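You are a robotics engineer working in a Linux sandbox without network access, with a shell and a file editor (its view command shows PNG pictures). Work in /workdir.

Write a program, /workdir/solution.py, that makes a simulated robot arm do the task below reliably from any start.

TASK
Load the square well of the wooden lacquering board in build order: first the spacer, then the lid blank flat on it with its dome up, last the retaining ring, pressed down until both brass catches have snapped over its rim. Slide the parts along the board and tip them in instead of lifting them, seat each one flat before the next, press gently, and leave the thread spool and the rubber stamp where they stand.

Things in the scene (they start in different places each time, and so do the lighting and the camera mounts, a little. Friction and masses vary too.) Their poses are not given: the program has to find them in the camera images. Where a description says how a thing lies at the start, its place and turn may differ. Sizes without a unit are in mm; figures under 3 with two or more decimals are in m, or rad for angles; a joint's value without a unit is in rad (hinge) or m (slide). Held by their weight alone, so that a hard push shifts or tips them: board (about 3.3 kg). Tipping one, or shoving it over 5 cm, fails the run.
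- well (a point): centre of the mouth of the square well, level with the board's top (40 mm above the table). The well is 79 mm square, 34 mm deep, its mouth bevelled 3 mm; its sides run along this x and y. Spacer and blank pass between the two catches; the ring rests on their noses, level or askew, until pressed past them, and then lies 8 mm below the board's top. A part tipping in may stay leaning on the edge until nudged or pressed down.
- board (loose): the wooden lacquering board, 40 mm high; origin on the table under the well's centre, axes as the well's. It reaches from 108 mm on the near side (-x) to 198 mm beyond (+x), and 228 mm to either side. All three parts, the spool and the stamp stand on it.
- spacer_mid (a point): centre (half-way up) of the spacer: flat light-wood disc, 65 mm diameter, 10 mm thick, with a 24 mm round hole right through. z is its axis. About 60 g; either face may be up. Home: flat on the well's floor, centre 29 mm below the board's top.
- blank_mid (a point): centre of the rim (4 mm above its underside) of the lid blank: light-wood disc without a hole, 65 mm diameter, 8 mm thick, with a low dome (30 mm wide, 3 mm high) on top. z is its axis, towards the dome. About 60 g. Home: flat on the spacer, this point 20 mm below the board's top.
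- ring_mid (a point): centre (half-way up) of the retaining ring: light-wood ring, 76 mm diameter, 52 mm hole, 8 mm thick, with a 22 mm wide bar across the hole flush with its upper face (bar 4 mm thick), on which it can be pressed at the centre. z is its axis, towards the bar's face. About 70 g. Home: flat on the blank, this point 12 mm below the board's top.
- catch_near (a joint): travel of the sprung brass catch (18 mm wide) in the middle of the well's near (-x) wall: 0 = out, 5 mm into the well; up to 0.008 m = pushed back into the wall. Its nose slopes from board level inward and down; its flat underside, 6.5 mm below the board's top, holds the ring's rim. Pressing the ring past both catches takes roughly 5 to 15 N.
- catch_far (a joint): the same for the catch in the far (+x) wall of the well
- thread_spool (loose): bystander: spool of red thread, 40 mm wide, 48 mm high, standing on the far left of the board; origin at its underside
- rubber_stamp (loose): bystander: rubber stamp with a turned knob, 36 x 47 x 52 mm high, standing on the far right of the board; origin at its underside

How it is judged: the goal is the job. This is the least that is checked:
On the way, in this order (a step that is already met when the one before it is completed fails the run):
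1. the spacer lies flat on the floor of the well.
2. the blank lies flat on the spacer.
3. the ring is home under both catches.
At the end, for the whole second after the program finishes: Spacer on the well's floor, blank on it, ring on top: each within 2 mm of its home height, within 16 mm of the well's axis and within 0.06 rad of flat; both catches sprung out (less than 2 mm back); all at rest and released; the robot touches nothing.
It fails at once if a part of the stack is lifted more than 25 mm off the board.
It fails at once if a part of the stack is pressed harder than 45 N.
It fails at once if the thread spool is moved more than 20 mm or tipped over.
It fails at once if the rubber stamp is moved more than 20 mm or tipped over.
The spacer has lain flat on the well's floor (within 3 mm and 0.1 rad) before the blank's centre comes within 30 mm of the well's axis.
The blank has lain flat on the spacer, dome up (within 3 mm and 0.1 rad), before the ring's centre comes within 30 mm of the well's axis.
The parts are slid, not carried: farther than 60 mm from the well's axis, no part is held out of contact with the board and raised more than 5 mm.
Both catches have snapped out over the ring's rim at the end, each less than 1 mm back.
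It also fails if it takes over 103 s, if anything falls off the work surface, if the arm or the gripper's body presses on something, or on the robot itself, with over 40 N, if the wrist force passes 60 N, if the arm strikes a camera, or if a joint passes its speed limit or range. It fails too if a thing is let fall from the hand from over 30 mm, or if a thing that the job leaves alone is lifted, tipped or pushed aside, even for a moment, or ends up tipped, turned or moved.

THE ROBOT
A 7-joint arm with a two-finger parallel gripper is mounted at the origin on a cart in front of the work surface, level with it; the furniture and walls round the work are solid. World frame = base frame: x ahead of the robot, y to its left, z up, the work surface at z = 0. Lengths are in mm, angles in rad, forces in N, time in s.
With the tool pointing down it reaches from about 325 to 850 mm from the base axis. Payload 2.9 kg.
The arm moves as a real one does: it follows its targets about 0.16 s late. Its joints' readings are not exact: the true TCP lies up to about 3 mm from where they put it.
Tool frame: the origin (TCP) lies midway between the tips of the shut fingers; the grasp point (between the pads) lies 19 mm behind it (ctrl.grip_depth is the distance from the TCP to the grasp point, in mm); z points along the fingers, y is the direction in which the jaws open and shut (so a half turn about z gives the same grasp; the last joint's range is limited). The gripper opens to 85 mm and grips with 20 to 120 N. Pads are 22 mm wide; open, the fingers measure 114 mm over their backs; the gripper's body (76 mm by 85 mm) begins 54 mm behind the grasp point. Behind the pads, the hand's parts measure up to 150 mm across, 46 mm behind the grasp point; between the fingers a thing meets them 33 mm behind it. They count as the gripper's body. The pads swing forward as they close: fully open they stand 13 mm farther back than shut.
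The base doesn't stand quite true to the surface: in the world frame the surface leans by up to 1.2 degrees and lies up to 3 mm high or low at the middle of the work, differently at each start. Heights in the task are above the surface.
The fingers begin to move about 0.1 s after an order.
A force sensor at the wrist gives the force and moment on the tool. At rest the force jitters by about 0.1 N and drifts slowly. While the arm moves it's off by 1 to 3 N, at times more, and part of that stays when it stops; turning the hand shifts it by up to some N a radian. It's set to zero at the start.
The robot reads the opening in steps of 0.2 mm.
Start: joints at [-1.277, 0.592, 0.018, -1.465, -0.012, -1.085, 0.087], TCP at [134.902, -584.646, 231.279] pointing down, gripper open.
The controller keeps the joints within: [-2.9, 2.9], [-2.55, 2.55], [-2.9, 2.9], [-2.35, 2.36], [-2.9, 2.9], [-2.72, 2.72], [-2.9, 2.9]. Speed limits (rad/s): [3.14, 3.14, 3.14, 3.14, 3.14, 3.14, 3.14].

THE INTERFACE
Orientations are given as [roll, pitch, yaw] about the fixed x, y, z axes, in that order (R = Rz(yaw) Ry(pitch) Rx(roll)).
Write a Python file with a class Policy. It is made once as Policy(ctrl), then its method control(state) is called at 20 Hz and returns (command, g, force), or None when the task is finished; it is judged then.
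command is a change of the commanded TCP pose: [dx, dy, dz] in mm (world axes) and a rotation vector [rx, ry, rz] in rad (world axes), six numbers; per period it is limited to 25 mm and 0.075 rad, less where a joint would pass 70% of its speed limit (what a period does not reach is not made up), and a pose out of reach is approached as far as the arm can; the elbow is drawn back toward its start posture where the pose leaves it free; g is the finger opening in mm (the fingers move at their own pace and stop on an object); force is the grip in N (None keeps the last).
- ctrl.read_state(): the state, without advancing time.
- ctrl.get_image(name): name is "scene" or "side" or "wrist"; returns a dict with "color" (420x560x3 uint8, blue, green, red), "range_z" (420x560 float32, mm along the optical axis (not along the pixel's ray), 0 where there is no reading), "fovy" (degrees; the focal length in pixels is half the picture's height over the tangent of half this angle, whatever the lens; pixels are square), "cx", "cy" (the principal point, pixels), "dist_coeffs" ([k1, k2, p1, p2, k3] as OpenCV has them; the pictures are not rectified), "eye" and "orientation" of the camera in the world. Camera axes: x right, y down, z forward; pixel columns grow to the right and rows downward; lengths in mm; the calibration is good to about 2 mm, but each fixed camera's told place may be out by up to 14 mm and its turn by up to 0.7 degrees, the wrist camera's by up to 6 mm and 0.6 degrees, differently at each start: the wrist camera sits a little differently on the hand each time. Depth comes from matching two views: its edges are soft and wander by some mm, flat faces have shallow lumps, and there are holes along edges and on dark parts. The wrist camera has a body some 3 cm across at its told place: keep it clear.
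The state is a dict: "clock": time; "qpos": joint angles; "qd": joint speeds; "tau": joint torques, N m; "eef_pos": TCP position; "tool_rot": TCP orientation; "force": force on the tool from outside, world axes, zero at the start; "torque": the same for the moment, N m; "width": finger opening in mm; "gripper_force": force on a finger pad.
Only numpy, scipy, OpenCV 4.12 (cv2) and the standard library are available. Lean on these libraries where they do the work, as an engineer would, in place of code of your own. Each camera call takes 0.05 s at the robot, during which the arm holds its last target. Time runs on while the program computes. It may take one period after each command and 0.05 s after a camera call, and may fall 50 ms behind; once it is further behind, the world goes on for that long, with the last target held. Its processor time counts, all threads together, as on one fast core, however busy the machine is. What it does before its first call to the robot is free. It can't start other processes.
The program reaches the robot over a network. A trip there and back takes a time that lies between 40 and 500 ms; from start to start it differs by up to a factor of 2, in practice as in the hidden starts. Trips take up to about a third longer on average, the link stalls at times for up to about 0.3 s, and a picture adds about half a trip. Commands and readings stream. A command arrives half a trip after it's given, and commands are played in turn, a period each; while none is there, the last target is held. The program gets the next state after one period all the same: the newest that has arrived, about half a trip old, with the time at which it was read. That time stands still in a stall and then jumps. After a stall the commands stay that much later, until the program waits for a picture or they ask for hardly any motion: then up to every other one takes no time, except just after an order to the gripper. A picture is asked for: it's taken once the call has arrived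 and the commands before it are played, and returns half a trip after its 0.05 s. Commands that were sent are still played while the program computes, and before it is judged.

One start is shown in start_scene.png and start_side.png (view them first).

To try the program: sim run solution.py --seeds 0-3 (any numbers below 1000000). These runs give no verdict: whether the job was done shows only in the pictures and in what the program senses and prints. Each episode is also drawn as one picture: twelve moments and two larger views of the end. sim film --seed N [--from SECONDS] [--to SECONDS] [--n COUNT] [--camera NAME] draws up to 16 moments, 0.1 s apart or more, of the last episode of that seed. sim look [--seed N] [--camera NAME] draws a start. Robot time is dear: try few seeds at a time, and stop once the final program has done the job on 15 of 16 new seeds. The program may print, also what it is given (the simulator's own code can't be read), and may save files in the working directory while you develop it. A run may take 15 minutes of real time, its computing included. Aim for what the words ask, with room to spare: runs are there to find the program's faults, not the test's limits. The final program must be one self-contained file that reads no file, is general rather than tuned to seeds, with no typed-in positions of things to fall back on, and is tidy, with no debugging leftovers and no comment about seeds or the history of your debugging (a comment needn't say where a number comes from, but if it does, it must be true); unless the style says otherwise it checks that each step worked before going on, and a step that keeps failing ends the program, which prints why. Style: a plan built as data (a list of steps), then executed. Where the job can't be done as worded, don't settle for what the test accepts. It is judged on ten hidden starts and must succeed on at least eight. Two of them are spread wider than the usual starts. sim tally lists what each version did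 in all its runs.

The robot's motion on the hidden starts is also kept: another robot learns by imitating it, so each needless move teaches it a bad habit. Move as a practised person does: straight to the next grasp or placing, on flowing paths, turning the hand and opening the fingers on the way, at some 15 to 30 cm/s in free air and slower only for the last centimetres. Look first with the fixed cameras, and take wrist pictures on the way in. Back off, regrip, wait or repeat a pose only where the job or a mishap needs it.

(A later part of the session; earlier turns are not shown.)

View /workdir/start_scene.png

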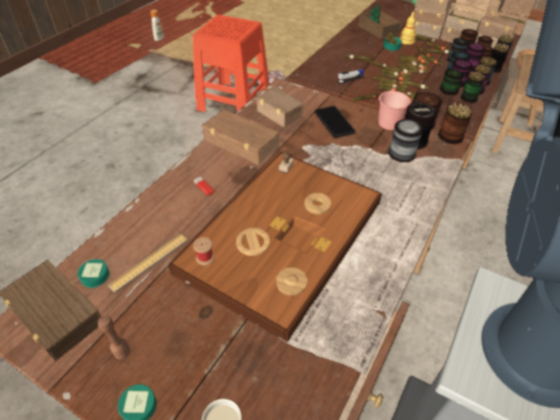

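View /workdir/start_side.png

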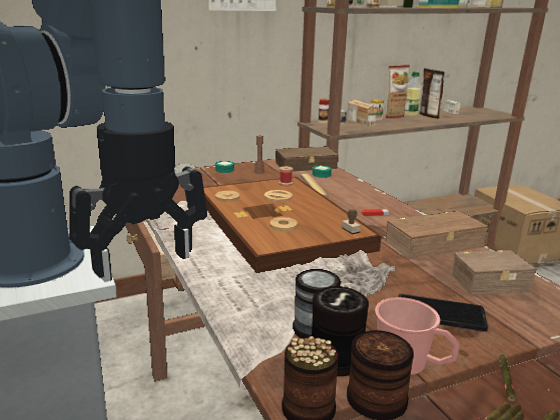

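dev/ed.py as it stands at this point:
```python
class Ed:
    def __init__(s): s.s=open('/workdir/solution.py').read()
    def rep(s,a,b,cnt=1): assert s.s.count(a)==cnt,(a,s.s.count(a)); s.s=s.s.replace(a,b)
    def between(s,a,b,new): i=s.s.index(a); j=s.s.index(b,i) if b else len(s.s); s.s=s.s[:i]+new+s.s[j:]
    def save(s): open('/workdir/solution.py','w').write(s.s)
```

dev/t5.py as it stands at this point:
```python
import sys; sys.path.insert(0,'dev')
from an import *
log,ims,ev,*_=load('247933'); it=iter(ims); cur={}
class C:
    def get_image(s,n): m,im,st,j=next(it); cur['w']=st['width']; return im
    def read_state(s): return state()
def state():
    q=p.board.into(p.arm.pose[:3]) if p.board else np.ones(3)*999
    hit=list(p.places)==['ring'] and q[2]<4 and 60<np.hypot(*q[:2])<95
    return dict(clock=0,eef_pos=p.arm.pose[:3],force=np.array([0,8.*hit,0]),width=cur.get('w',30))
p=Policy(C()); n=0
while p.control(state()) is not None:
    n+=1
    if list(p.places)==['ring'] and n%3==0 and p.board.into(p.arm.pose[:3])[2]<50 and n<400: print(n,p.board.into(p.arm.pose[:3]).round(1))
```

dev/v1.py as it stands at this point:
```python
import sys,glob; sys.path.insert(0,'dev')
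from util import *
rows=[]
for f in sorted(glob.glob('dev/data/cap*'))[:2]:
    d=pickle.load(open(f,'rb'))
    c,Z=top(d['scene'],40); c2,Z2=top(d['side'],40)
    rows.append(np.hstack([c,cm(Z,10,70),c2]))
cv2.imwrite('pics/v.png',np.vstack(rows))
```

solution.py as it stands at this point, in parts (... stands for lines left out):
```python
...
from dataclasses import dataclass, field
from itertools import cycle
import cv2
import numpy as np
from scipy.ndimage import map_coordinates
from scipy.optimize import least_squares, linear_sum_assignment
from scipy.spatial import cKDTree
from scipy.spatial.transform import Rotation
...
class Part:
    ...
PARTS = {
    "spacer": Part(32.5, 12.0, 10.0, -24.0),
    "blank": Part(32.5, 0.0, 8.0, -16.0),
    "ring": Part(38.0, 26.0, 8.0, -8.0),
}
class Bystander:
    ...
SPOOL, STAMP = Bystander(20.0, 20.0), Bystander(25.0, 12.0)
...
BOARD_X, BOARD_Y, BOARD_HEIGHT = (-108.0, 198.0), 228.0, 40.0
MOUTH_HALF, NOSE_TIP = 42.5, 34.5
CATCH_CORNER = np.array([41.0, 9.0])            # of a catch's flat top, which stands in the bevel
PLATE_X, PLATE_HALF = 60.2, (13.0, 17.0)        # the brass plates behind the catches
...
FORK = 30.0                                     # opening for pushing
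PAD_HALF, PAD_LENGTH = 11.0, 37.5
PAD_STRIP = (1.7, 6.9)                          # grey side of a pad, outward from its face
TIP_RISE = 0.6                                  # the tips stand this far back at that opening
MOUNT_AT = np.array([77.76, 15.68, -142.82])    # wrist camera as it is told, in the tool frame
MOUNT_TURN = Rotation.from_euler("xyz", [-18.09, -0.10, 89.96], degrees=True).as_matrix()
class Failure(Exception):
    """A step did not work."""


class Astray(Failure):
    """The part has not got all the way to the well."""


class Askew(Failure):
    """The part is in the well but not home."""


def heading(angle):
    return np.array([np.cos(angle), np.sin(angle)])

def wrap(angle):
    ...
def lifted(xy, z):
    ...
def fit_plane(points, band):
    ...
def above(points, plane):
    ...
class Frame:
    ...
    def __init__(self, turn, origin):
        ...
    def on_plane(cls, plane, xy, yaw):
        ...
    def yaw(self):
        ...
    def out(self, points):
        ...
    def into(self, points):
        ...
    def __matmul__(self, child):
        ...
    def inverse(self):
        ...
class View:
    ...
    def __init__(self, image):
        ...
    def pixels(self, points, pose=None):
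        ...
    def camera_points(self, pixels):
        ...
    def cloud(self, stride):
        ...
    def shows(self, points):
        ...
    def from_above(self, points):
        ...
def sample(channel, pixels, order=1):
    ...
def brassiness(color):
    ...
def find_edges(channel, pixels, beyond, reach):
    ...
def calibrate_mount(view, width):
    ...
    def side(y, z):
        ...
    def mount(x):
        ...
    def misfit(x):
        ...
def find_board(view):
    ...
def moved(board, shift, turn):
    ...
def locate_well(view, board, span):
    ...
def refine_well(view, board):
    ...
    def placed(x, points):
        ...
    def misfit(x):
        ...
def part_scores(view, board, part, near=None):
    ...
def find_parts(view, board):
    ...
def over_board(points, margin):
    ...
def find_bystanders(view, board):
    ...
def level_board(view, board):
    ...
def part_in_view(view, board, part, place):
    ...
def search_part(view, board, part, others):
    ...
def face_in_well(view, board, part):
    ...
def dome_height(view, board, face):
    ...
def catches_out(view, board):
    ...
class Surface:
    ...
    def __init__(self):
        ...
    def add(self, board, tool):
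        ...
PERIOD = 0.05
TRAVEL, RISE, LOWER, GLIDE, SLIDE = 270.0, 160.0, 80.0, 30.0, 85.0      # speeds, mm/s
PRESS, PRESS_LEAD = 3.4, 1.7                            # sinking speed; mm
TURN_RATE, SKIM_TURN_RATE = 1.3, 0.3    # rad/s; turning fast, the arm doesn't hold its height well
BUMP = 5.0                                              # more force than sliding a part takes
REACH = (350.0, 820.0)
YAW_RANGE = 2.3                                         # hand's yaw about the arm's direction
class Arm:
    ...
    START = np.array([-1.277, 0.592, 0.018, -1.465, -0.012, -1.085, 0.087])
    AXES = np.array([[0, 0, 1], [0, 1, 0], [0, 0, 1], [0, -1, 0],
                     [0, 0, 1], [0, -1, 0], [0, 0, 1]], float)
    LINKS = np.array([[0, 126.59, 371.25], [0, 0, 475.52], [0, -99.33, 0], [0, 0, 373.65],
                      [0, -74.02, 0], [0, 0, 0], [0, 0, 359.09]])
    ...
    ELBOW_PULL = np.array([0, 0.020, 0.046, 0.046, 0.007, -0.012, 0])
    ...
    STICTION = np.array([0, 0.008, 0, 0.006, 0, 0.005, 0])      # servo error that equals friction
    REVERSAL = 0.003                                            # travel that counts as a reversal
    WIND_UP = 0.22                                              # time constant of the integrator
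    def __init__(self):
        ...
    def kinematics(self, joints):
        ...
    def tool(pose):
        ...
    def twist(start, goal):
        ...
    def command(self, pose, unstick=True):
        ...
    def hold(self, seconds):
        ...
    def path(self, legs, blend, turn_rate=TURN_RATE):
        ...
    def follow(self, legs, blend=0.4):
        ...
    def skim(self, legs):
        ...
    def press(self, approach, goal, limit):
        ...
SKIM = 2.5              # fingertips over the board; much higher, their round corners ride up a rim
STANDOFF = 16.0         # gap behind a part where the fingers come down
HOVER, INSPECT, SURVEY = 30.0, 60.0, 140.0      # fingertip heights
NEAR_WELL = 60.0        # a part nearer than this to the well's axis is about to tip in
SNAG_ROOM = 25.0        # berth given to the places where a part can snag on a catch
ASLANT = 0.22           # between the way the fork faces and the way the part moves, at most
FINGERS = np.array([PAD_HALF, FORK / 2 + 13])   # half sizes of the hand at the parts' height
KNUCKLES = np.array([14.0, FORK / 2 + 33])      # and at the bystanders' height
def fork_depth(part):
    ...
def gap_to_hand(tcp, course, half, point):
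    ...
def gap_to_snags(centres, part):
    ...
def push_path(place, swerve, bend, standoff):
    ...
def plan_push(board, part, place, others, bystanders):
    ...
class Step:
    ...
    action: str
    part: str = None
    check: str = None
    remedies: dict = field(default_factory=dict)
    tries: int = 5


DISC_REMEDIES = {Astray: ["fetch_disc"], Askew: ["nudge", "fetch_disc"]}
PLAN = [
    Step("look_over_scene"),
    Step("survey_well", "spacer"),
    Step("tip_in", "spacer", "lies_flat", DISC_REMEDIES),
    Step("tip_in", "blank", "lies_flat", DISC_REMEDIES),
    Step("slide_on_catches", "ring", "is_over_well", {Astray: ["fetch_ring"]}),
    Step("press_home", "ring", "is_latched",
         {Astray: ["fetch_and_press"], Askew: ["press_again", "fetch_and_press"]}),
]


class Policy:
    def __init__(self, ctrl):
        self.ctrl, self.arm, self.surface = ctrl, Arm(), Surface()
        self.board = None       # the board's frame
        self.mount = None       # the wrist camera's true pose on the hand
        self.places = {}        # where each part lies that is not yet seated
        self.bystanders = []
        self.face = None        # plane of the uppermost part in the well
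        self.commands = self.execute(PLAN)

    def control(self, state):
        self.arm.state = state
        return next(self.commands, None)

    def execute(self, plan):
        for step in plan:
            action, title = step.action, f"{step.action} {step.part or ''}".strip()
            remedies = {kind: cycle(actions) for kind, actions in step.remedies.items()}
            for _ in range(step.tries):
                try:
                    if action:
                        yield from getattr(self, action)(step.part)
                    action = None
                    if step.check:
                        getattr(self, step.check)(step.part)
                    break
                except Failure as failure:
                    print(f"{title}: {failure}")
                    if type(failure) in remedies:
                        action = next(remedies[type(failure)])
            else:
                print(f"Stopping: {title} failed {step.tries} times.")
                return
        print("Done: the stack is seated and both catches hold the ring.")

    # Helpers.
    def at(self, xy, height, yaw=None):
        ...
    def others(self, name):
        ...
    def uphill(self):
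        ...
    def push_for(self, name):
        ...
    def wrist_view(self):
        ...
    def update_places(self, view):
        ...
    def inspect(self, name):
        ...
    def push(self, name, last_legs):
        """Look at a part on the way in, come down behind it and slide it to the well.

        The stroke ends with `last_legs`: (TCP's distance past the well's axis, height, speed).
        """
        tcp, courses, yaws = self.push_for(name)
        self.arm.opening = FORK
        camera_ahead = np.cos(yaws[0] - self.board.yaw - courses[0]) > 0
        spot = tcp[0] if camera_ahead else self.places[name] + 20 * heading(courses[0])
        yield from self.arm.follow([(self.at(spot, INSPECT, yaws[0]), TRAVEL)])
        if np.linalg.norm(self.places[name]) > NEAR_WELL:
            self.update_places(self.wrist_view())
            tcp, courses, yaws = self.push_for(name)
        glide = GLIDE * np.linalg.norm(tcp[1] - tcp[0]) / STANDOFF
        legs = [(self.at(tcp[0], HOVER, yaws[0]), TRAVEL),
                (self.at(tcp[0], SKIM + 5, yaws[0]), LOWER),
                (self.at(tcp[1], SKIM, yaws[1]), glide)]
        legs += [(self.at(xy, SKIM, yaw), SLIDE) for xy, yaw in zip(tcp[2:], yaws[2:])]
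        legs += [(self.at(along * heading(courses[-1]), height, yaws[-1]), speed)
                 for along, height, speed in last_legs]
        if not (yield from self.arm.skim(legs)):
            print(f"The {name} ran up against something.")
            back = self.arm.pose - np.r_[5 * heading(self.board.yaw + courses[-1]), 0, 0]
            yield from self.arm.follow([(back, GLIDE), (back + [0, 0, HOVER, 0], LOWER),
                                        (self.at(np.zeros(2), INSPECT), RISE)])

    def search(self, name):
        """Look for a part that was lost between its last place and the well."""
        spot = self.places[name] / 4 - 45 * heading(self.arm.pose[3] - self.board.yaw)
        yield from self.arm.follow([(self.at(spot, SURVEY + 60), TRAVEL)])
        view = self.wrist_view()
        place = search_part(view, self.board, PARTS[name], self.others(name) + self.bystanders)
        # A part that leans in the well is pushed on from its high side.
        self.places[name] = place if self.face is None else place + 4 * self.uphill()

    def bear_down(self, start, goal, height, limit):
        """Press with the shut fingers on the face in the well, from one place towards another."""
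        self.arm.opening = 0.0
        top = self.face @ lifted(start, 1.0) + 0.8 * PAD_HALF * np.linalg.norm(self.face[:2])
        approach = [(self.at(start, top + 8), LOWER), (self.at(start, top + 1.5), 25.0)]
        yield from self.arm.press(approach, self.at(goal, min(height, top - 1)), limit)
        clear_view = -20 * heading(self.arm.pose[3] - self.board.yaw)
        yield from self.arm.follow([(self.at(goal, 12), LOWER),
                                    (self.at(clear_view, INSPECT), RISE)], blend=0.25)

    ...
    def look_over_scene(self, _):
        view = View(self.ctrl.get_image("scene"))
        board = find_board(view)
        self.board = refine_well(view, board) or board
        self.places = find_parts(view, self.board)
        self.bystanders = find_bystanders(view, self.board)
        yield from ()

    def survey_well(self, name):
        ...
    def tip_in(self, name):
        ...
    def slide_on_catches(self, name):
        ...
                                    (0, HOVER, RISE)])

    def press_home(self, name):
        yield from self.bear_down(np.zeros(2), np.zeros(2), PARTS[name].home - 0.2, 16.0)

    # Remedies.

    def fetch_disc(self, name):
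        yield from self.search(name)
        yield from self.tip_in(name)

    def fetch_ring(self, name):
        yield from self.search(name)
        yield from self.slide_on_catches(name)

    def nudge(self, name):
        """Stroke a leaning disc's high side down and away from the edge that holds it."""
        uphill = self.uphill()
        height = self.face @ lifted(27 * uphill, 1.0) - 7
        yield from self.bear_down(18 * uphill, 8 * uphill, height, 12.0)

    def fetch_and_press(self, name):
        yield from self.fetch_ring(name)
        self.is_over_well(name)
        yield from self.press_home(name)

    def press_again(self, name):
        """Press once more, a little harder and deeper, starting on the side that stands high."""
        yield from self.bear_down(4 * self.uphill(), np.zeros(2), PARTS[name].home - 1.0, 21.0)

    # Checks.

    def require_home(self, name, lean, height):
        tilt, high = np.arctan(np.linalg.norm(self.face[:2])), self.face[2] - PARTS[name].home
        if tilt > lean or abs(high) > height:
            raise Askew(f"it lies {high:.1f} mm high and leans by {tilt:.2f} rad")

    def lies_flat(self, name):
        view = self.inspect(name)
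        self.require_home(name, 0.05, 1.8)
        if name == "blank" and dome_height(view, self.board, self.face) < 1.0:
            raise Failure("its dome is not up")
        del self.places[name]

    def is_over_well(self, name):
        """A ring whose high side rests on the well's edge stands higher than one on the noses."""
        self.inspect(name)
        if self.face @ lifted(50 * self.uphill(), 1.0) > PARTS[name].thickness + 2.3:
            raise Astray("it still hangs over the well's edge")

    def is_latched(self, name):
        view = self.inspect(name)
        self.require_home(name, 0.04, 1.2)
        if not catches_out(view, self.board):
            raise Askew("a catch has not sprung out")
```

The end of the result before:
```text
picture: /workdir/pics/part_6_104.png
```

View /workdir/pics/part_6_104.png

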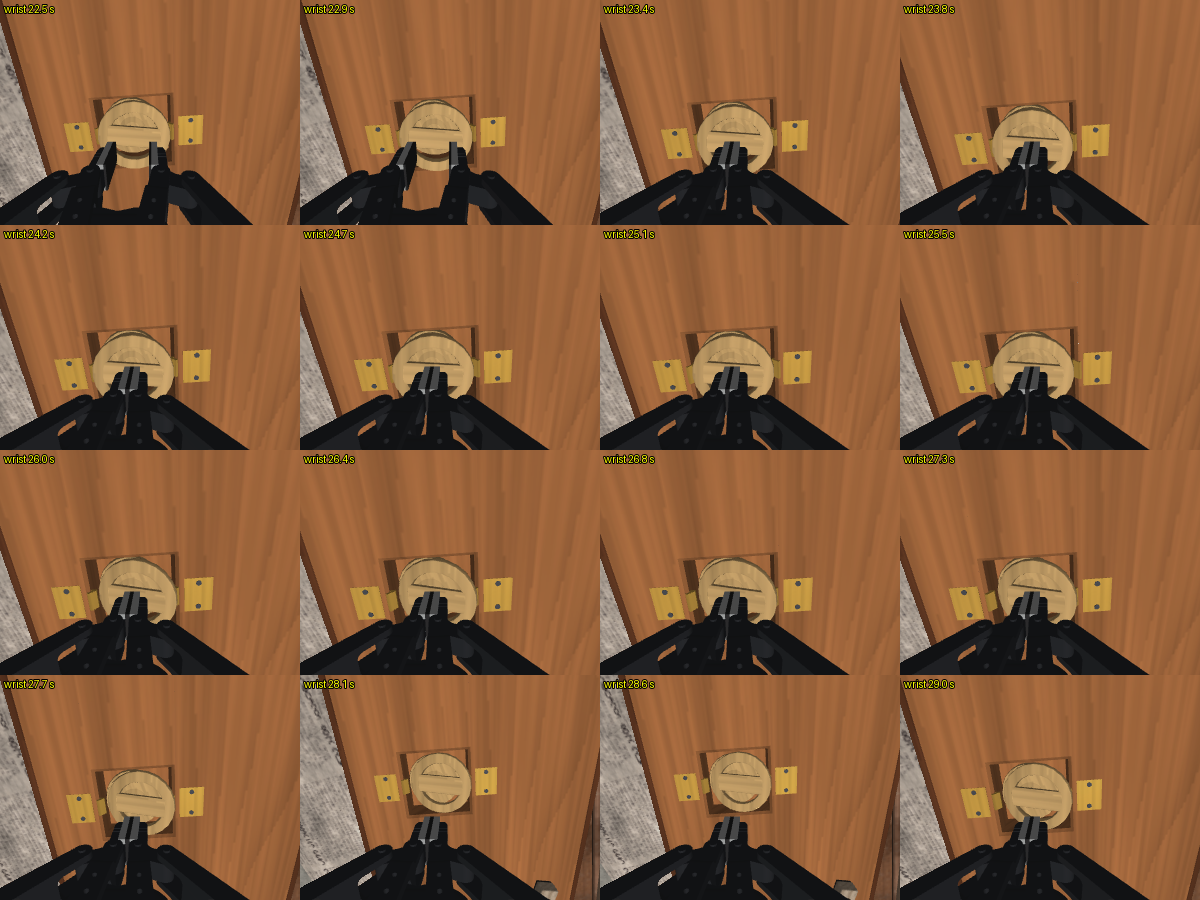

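```bash
cd /workdir && cp solution.py dev/v15.py && python3 - <<'E'
import sys; sys.path.insert(0,'dev')
from ed import Ed
e=Ed()
e.rep('''class Askew(Failure):''','''class Perched(Failure):
    """The ring is all but in, with one side resting on the well's edge."""


class Askew(Failure):''')
e.between('DISC_REMEDIES = ','class Policy:','''FETCH_DISC = ["search", "tip_in"]
FETCH_RING = ["search", "slide_on_catches"]
SHOVE_RING = ["aim_at_high_side", "slide_on_catches"]
THEN_PRESS = ["is_over_well", "press_home"]
DISC_REMEDIES = {Astray: [FETCH_DISC], Askew: [["nudge"], FETCH_DISC]}

PLAN = [
    Step("look_over_scene"),
    Step("survey_well", "spacer"),
    Step("tip_in", "spacer", "lies_flat", DISC_REMEDIES),
    Step("tip_in", "blank", "lies_flat", DISC_REMEDIES),
    Step("slide_on_catches", "ring", "is_over_well",
         {Astray: [FETCH_RING], Perched: [SHOVE_RING, FETCH_RING]}),
    Step("press_home", "ring", "is_latched",
         {Astray: [FETCH_RING + THEN_PRESS],
          Perched: [SHOVE_RING + THEN_PRESS, FETCH_RING + THEN_PRESS],
          Askew: [["press_again"], FETCH_RING + THEN_PRESS]}),
]


''')
e.between('    def execute(self, plan):','''            else:
                print(f"Stopping''','''    def execute(self, plan):
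        for step in plan:
            title, todo = f"{step.action} {step.part or ''}".strip(), [step.action]
            remedies = {kind: cycle(choices) for kind, choices in step.remedies.items()}
            for _ in range(step.tries):
                try:
                    while todo:
                        yield from getattr(self, todo[0])(step.part) or ()
                        todo = todo[1:]
                    if step.check:
                        getattr(self, step.check)(step.part)
                    break
                except Failure as failure:
                    print(f"{title}: {failure}")
                    if type(failure) in remedies:
                        todo = next(remedies[type(failure)])
''')
e.rep('''        yield from ()
''','')
e.between('''        camera_ahead = np.cos''','''        glide = GLIDE''','''        if np.linalg.norm(self.places[name]) > NEAR_WELL:
            camera_ahead = np.cos(yaws[0] - self.board.yaw - courses[0]) > 0
            spot = tcp[0] if camera_ahead else self.places[name] + 20 * heading(courses[0])
            yield from self.arm.follow([(self.at(spot, INSPECT, yaws[0]), TRAVEL)])
            self.update_places(self.wrist_view())
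            tcp, courses, yaws = self.push_for(name)
        else:
            yield from self.arm.follow([(self.at(tcp[0], HOVER, yaws[0]), TRAVEL)])
''')
i=e.s.index('    def search(self'); j=e.s.index('    def bear_down('); search=e.s[i:j]; e.s=e.s[:i]+e.s[j:]
e.between('    def fetch_disc(','    def nudge(',search+'''    def aim_at_high_side(self, name):
        """Take a perched ring to lie well out on its high side, so the fork comes down clear."""
        self.places[name] = 14 * self.uphill()

''')
e.between('    def fetch_and_press(','    def press_again(','')
e.between('    def is_over_well(',None,'''    def is_over_well(self, name):
        self.inspect(name)
        self.require_off_edge(name)

    def is_latched(self, name):
        view = self.inspect(name)
        self.require_off_edge(name)
        self.require_home(name, 0.04, 1.2)
        if not catches_out(view, self.board):
            raise Askew("a catch has not sprung out")
''')
e.rep('''    def lies_flat(self''','''    def require_off_edge(self, name):
        """A ring whose high side rests on the well's edge stands higher than one on the noses."""
        if self.face @ lifted(50 * self.uphill(), 1.0) > PARTS[name].thickness + 2.3:
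            if np.linalg.norm(self.face[:2]) > 0.29:
                raise Astray("it is only half in the well")
            raise Perched("it hangs on the well's edge")

    def lies_flat(self''')
e.save()
E
awk 'length>100{print FNR": "$0}' solution.py; python3 -m pyflakes solution.py; python3 dev/t5.py | tail -1; sed -n '685,$p' solution.py; cat dev/fault.py
```

```text
Done: the stack is seated and both catches hold the ring.
        if min(room) > 0 and cost < best[0]:
            best = (cost, tcp, courses)
    if best[0] == np.inf:
        raise Failure("there is no room for the hand behind the part")
    return best[1:]


@dataclass(frozen=True)
class Step:
    """An action, the check that it worked, and the remedies to try in turn for each failure."""
    action: str
    part: str = None
    check: str = None
    remedies: dict = field(default_factory=dict)
    tries: int = 5


FETCH_DISC = ["search", "tip_in"]
FETCH_RING = ["search", "slide_on_catches"]
SHOVE_RING = ["aim_at_high_side", "slide_on_catches"]
THEN_PRESS = ["is_over_well", "press_home"]
DISC_REMEDIES = {Astray: [FETCH_DISC], Askew: [["nudge"], FETCH_DISC]}

PLAN = [
    Step("look_over_scene"),
    Step("survey_well", "spacer"),
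    Step("tip_in", "spacer", "lies_flat", DISC_REMEDIES),
    Step("tip_in", "blank", "lies_flat", DISC_REMEDIES),
    Step("slide_on_catches", "ring", "is_over_well",
         {Astray: [FETCH_RING], Perched: [SHOVE_RING, FETCH_RING]}),
    Step("press_home", "ring", "is_latched",
         {Astray: [FETCH_RING + THEN_PRESS],
          Perched: [SHOVE_RING + THEN_PRESS, FETCH_RING + THEN_PRESS],
          Askew: [["press_again"], FETCH_RING + THEN_PRESS]}),
]


class Policy:
    def __init__(self, ctrl):
        self.ctrl, self.arm, self.surface = ctrl, Arm(), Surface()
        self.board = None       # the board's frame
        self.mount = None       # the wrist camera's true pose on the hand
        self.places = {}        # where each part lies that is not yet seated
        self.bystanders = []
        self.face = None        # plane of the uppermost part in the well
        self.commands = self.execute(PLAN)

    def control(self, state):
        self.arm.state = state
        return next(self.commands, None)

    def execute(self, plan):
        for step in plan:
            title, todo = f"{step.action} {step.part or ''}".strip(), [step.action]
            remedies = {kind: cycle(choices) for kind, choices in step.remedies.items()}
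            for _ in range(step.tries):
                try:
                    while todo:
                        yield from getattr(self, todo[0])(step.part) or ()
                        todo = todo[1:]
                    if step.check:
                        getattr(self, step.check)(step.part)
                    break
                except Failure as failure:
                    print(f"{title}: {failure}")
                    if type(failure) in remedies:
                        todo = next(remedies[type(failure)])
            else:
                print(f"Stopping: {title} failed {step.tries} times.")
                return
        print("Done: the stack is seated and both catches hold the ring.")

    # Helpers.

    def at(self, xy, height, yaw=None):
        """The arm's pose with the fingertips at a height over a place on the board."""
        point = self.board.out(lifted(xy, height))
        if self.surface.plane is not None:
            top = self.surface.plane @ lifted(point[:2], 1.0)
            point[2] = top + height - TIP_RISE * self.arm.opening / FORK
        return np.r_[point, self.arm.pose[3] if yaw is None else yaw]

    def others(self, name):
        return [(PARTS[other], at) for other, at in self.places.items() if other != name]

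    def uphill(self):
        return heading(np.arctan2(self.face[1], self.face[0]))

    def push_for(self, name):
        """A part's push: TCP places, courses, and the hand's yaws, which need the least turning."""
        tcp, courses = plan_push(self.board, PARTS[name], self.places[name], self.others(name),
                                 self.bystanders)
        world = self.board.out(lifted(tcp, 0.0))
        bearings = np.arctan2(world[:, 1], world[:, 0])
        options = [courses + self.board.yaw + turns * np.pi for turns in range(-2, 3)]
        return tcp, courses, min(options, key=lambda yaws: (
            max(np.abs(yaws - bearings).max(), YAW_RANGE), abs(yaws[0] - self.arm.pose[3])))

    def wrist_view(self):
        """A wrist picture; the camera's mount and the board's height are learnt from it."""
        view = View(self.ctrl.get_image("wrist"))
        self.arm.state = self.ctrl.read_state()
        self.mount = self.mount or calibrate_mount(view, self.arm.state["width"])
        tool = view.pose @ Frame(MOUNT_TURN, MOUNT_AT).inverse()
        view.pose = tool @ self.mount
        self.surface.add(level_board(view, self.board), tool)
        view.pose = tool @ self.surface.camera_tilt @ self.mount
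        self.board = level_board(view, self.board)
        return view

    def update_places(self, view):
        for name, place in self.places.items():
            seen = part_in_view(view, self.board, PARTS[name], place)
            self.places[name] = place if seen is None else seen

    def inspect(self, name):
        """Look into the well and measure the face of the part that should be uppermost."""
        view = self.wrist_view()
        self.board = (refine_well(view, self.board)
                      or refine_well(view, locate_well(view, self.board, 24)) or self.board)
        self.face = face_in_well(view, self.board, PARTS[name])
        if self.face is None:
            raise Astray("the part is not in the well")
        return view

    def push(self, name, last_legs):
        """Look at a part on the way in, come down behind it and slide it to the well.

        The stroke ends with `last_legs`: (TCP's distance past the well's axis, height, speed).
        """
        tcp, courses, yaws = self.push_for(name)
        self.arm.opening = FORK
        if np.linalg.norm(self.places[name]) > NEAR_WELL:
            camera_ahead = np.cos(yaws[0] - self.board.yaw - courses[0]) > 0
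            spot = tcp[0] if camera_ahead else self.places[name] + 20 * heading(courses[0])
            yield from self.arm.follow([(self.at(spot, INSPECT, yaws[0]), TRAVEL)])
            self.update_places(self.wrist_view())
            tcp, courses, yaws = self.push_for(name)
        else:
            yield from self.arm.follow([(self.at(tcp[0], HOVER, yaws[0]), TRAVEL)])
        glide = GLIDE * np.linalg.norm(tcp[1] - tcp[0]) / STANDOFF
        legs = [(self.at(tcp[0], HOVER, yaws[0]), TRAVEL),
                (self.at(tcp[0], SKIM + 5, yaws[0]), LOWER),
                (self.at(tcp[1], SKIM, yaws[1]), glide)]
        legs += [(self.at(xy, SKIM, yaw), SLIDE) for xy, yaw in zip(tcp[2:], yaws[2:])]
        legs += [(self.at(along * heading(courses[-1]), height, yaws[-1]), speed)
                 for along, height, speed in last_legs]
        if not (yield from self.arm.skim(legs)):
            print(f"The {name} ran up against something.")
            back = self.arm.pose - np.r_[5 * heading(self.board.yaw + courses[-1]), 0, 0]
            yield from self.arm.follow([(back, GLIDE), (back + [0, 0, HOVER, 0], LOWER),
                                        (self.at(np.zeros(2), INSPECT), RISE)])

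    def bear_down(self, start, goal, height, limit):
        """Press with the shut fingers on the face in the well, from one place towards another."""
        self.arm.opening = 0.0
        top = self.face @ lifted(start, 1.0) + 0.8 * PAD_HALF * np.linalg.norm(self.face[:2])
        approach = [(self.at(start, top + 8), LOWER), (self.at(start, top + 1.5), 25.0)]
        yield from self.arm.press(approach, self.at(goal, min(height, top - 1)), limit)
        clear_view = -20 * heading(self.arm.pose[3] - self.board.yaw)
        yield from self.arm.follow([(self.at(goal, 12), LOWER),
                                    (self.at(clear_view, INSPECT), RISE)], blend=0.25)

    # Actions.

    def look_over_scene(self, _):
        view = View(self.ctrl.get_image("scene"))
        board = find_board(view)
        self.board = refine_well(view, board) or board
        self.places = find_parts(view, self.board)
        self.bystanders = find_bystanders(view, self.board)

    def survey_well(self, name):
        """Take a wrist picture of the well from the point least out of the way to a part."""
        tcp, _, yaws = self.push_for(name)
        spots = np.mgrid[-200:201:10, -250:251:10].reshape(2, -1).T.astype(float)
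        plates = np.array([[-1, -1], [-1, 1], [1, -1], [1, 1]]) * np.add(PLATE_HALF, [PLATE_X, 0])
        ahead = (plates - spots[:, None]) @ heading(yaws[0] - self.board.yaw)
        aside = (plates - spots[:, None]) @ heading(yaws[0] - self.board.yaw + np.pi / 2)
        world = self.board.out(lifted(spots, SURVEY))
        fit = (np.all((ahead > -45) & (ahead < 128) & (np.abs(aside) < 160), axis=1)
               & (np.hypot(world[:, 0], world[:, 1]) > REACH[0]))
        way = (np.linalg.norm(world - self.arm.pose[:3], axis=1)
               + np.linalg.norm(lifted(spots - tcp[0], SURVEY - HOVER), axis=1))
        spot = spots[np.where(fit, way, np.inf).argmin()]
        yield from self.arm.follow([(self.at(spot, SURVEY, yaws[0]), TRAVEL)], blend=0.6)
        view = self.wrist_view()
        board = locate_well(view, self.board, 30)
        self.board = refine_well(view, board) or board
        self.update_places(view)

    def tip_in(self, name):
        yield from self.push(name, [(-22, SKIM, SLIDE), (0, INSPECT, RISE)])

    def slide_on_catches(self, name):
        """Bring the ring right over the well, and draw the fork back so as not to lift it."""
        course = self.push_for(name)[1][-1]
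        lag = 1.8 * np.cos(course) ** 2     # coming in over a catch it tips, and its foot trails
        end = 0.5 + lag - fork_depth(PARTS[name])
        yield from self.push(name, [(end, SKIM, GLIDE), (end, SKIM + 0.25, 1.0),
                                    (end - 5, SKIM + 1, GLIDE), (end - 5, 22, LOWER),
                                    (0, HOVER, RISE)])

    def press_home(self, name):
        yield from self.bear_down(np.zeros(2), np.zeros(2), PARTS[name].home - 0.2, 16.0)

    # Remedies.

    def search(self, name):
        """Look for a part that was lost between its last place and the well."""
        spot = self.places[name] / 4 - 45 * heading(self.arm.pose[3] - self.board.yaw)
        yield from self.arm.follow([(self.at(spot, SURVEY + 60), TRAVEL)])
        view = self.wrist_view()
        place = search_part(view, self.board, PARTS[name], self.others(name) + self.bystanders)
        # A part that leans in the well is pushed on from its high side.
        self.places[name] = place if self.face is None else place + 4 * self.uphill()

    def aim_at_high_side(self, name):
        """Take a perched ring to lie well out on its high side, so the fork comes down clear."""
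        self.places[name] = 14 * self.uphill()

    def nudge(self, name):
        """Stroke a leaning disc's high side down and away from the edge that holds it."""
        uphill = self.uphill()
        height = self.face @ lifted(27 * uphill, 1.0) - 7
        yield from self.bear_down(18 * uphill, 8 * uphill, height, 12.0)

    def press_again(self, name):
        """Press once more, a little harder and deeper, starting on the side that stands high."""
        yield from self.bear_down(4 * self.uphill(), np.zeros(2), PARTS[name].home - 1.0, 21.0)

    # Checks.

    def require_home(self, name, lean, height):
        tilt, high = np.arctan(np.linalg.norm(self.face[:2])), self.face[2] - PARTS[name].home
        if tilt > lean or abs(high) > height:
            raise Askew(f"it lies {high:.1f} mm high and leans by {tilt:.2f} rad")

    def require_off_edge(self, name):
        """A ring whose high side rests on the well's edge stands higher than one on the noses."""
        if self.face @ lifted(50 * self.uphill(), 1.0) > PARTS[name].thickness + 2.3:
            if np.linalg.norm(self.face[:2]) > 0.29:
                raise Astray("it is only half in the well")
            raise Perched("it hangs on the well's edge")

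    def lies_flat(self, name):
        view = self.inspect(name)
        self.require_home(name, 0.05, 1.8)
        if name == "blank" and dome_height(view, self.board, self.face) < 1.0:
            raise Failure("its dome is not up")
        del self.places[name]

    def is_over_well(self, name):
        self.inspect(name)
        self.require_off_edge(name)

    def is_latched(self, name):
        view = self.inspect(name)
        self.require_off_edge(name)
        self.require_home(name, 0.04, 1.2)
        if not catches_out(view, self.board):
            raise Askew("a catch has not sprung out")

_push=Policy.push
def push(self,name,last):
    done=self.__dict__.setdefault('spoilt',set())
    if name in done or name!='ring': yield from _push(self,name,last); return
    done.add(name)
    mode=int(self.ims[0][1]['eye'][0]*1000)%3==0
    short={'spacer':-3,'blank':-3,'ring':9}[name]
    pf=self.push_for
    def cut(n):
        tcp,c,y=pf(n); keep=np.linalg.norm(tcp,axis=1)>short+fork_depth(PARTS[n])+8; keep[:2]=True
        return tcp[keep],c[keep],y[keep]
    self.push_for=cut; end=-short-fork_depth(PARTS[name])
    yield from _push(self,name,[(end,SKIM,20.),(end-3,SKIM,10.),(end-3,35,80.),(0,INSPECT if name!='ring' else HOVER+5,150.)])
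    del self.push_for
Policy.push=push
```

```bash
cd /workdir && md5sum solution.py; sim run solution.py --seeds 108-111; sim tally | tail -1
```

```text
66ac07a4ef681110065ff1b8cb7bb5aa  solution.py
seed 108: ran (32.61 s, 0.07 s of it while the program computed)
  peaks (forces smoothed over 0.04 s; joint_speed as a share of its limit): {'wrist_N': 4.86, 'joint_speed': 0.48}
  printed:
    slide_on_catches ring: it hangs on the well's edge
    Done: the stack is seated and both catches hold the ring.
seed 109: ran (32.97 s, 0.23 s of it while the program computed)
  peaks (forces smoothed over 0.04 s; joint_speed as a share of its limit): {'wrist_N': 11.54, 'joint_speed': 0.34}
  printed:
    Done: the stack is seated and both catches hold the ring.
seed 110: ran (27.89 s, 0.07 s of it while the program computed)
  peaks (forces smoothed over 0.04 s; joint_speed as a share of its limit): {'wrist_N': 5.74, 'joint_speed': 0.27}
  printed:
    Done: the stack is seated and both catches hold the ring.
seed 111: ran (32.02 s, 0.06 s of it while the program computed)
  peaks (forces smoothed over 0.04 s; joint_speed as a share of its limit): {'wrist_N': 2.97, 'joint_speed': 0.35}
  printed:
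    Done: the stack is seated and both catches hold the ring.
seed 108 drawn, picture: /workdir/pics/film_63_108.png
seed 109 drawn, picture: /workdir/pics/film_63_109.png
seed 110 drawn, picture: /workdir/pics/film_63_110.png
seed 111 drawn, picture: /workdir/pics/film_63_111.png
4 run
version 16, solution.py as it stands: 4 runs, on seeds 108-111; peak wrist force 12 N, highest fall 6 mm, largest shift of a thing to be left alone 0 mm
```

```bash
cd /workdir && cat > dev/ends.py <<'E'
import sys,glob,cv2,numpy as np,os
o=[]
for s in sys.argv[1:]:
    a=cv2.imread(max(glob.glob(f'pics/film_*_{s}.png'),key=os.path.getmtime))
    w=cv2.resize(a[745:1005,130:440],None,fx=1.55,fy=1.55,interpolation=cv2.INTER_CUBIC)[:400,:480]
    sd=cv2.resize(a[810:1000,770:1030],(480,350),interpolation=cv2.INTER_CUBIC)
    f=np.hstack([cv2.resize(x[60:200,70:220],(240,224),interpolation=cv2.INTER_CUBIC) for x in (a[:225,:300],a[450:675,900:])])
    t=np.vstack([w,sd,f]); cv2.putText(t,s,(5,30),0,1,(0,255,0),2); o.append(t)
cv2.imwrite('pics/v.png',np.hstack(o))
E
python3 dev/ends.py 108 109 110 111; sim film --seed 108 --from 19 --to 28 --n 16 --camera wrist
```

View /workdir/pics/v.png

View /workdir/pics/part_7_108.png

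```text
picture: /workdir/pics/part_7_108.png
```

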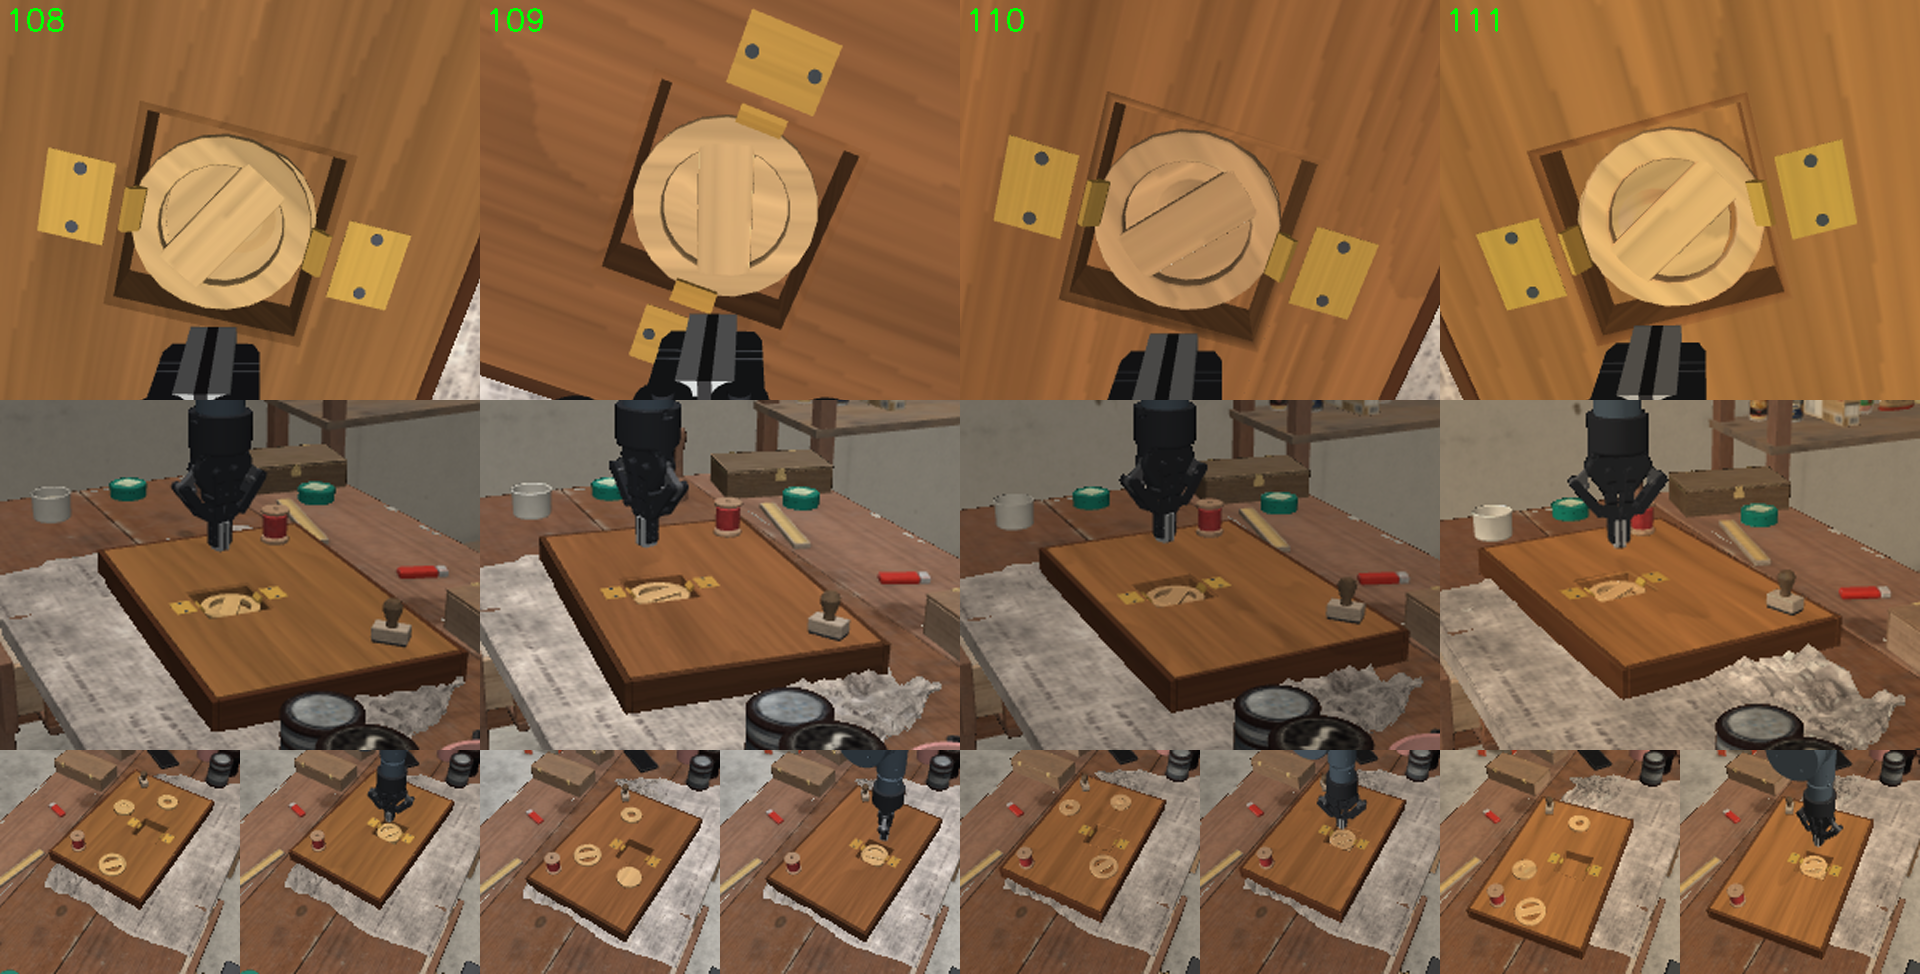

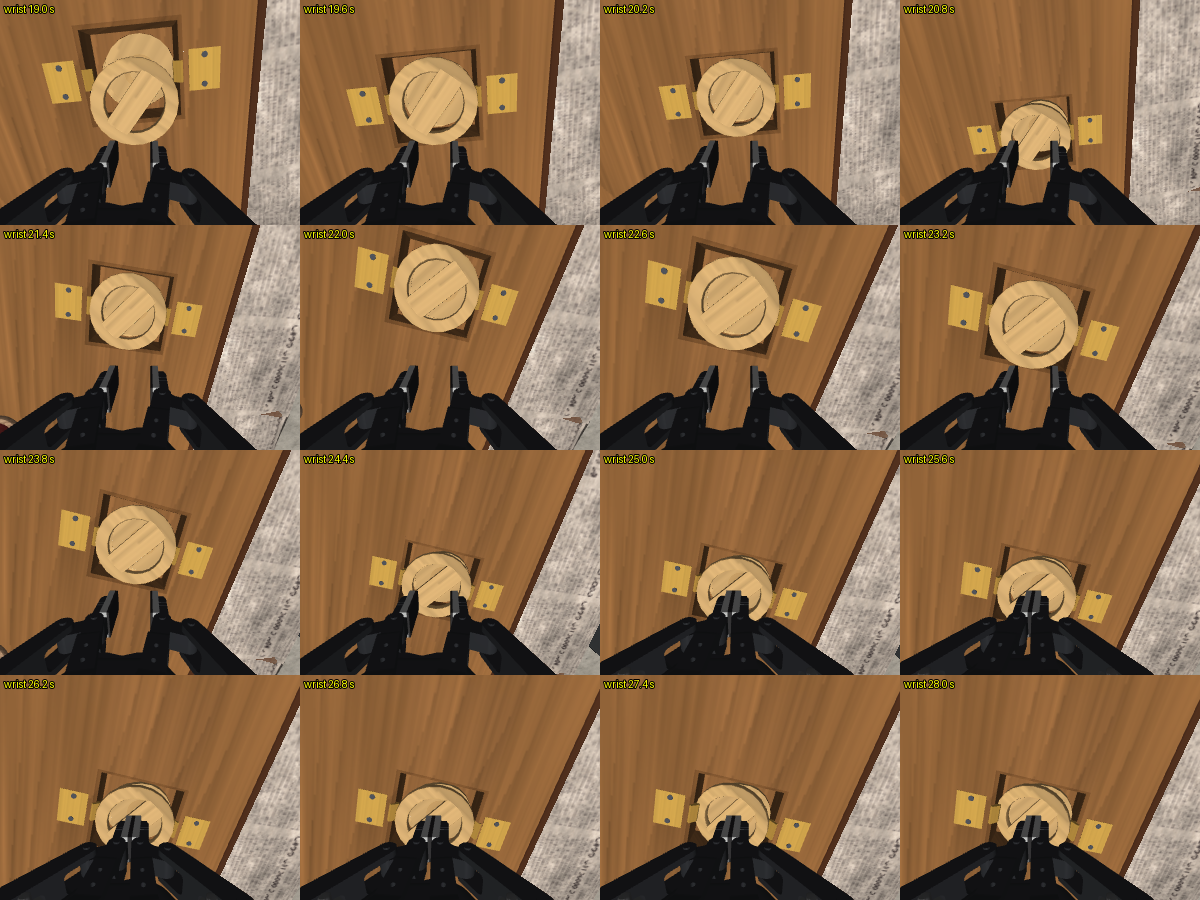

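```bash
cd /workdir && cp solution.py dev/v16.py && python3 - <<'E'
import sys; sys.path.insert(0,'dev')
from ed import Ed
e=Ed()
e.rep('''        """A ring whose high side rests on the well's edge stands higher than one on the noses."""
        if self.face @ lifted(50 * self.uphill(), 1.0) > PARTS[name].thickness + 2.3:
''','''        """A ring that has dipped past one catch must lean on the other's nose, not higher up."""
        underside = self.face - [0, 0, PARTS[name].thickness]
        if underside[2] < -2 and underside @ lifted(50 * self.uphill(), 1.0) > 2.3:
''')
e.save()
E
awk 'length>100{print FNR": "$0}' solution.py; python3 dev/t5.py | tail -1; md5sum solution.py; sim run solution.py --seeds 112-115; sim tally | tail -1; python3 dev/ends.py 112 113 114 115
```

View /workdir/pics/v.png

```text
Done: the stack is seated and both catches hold the ring.
e51606f84e5238755b47e07e2ad11d7c  solution.py
seed 112: ran (26.97 s, 0.06 s of it while the program computed)
  peaks (forces smoothed over 0.04 s; joint_speed as a share of its limit): {'wrist_N': 5.58, 'joint_speed': 0.26}
  printed:
    Done: the stack is seated and both catches hold the ring.
seed 113: ran (29.81 s, 0.06 s of it while the program computed)
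  peaks (forces smoothed over 0.04 s; joint_speed as a share of its limit): {'wrist_N': 11.41, 'joint_speed': 0.3}
  printed:
    Done: the stack is seated and both catches hold the ring.
seed 114: ran (38.11 s, 0.13 s of it while the program computed)
  peaks (forces smoothed over 0.04 s; joint_speed as a share of its limit): {'wrist_N': 19.35, 'joint_speed': 0.39}
  printed:
    press_home ring: it lies 6.4 mm high and leans by 0.18 rad
    Done: the stack is seated and both catches hold the ring.
seed 115: ran (27.67 s, 0.12 s of it while the program computed)
  peaks (forces smoothed over 0.04 s; joint_speed as a share of its limit): {'wrist_N': 10.64, 'joint_speed': 0.33}
  printed:
    Done: the stack is seated and both catches hold the ring.
seed 112 drawn, picture: /workdir/pics/film_67_112.png
seed 113 drawn, picture: /workdir/pics/film_67_113.png
seed 114 drawn, picture: /workdir/pics/film_67_114.png
seed 115 drawn, picture: /workdir/pics/film_67_115.png
4 run
version 17, solution.py as it stands: 4 runs, on seeds 112-115; peak wrist force 19 N, highest fall 6 mm, largest shift of a thing to be left alone 0 mm
```

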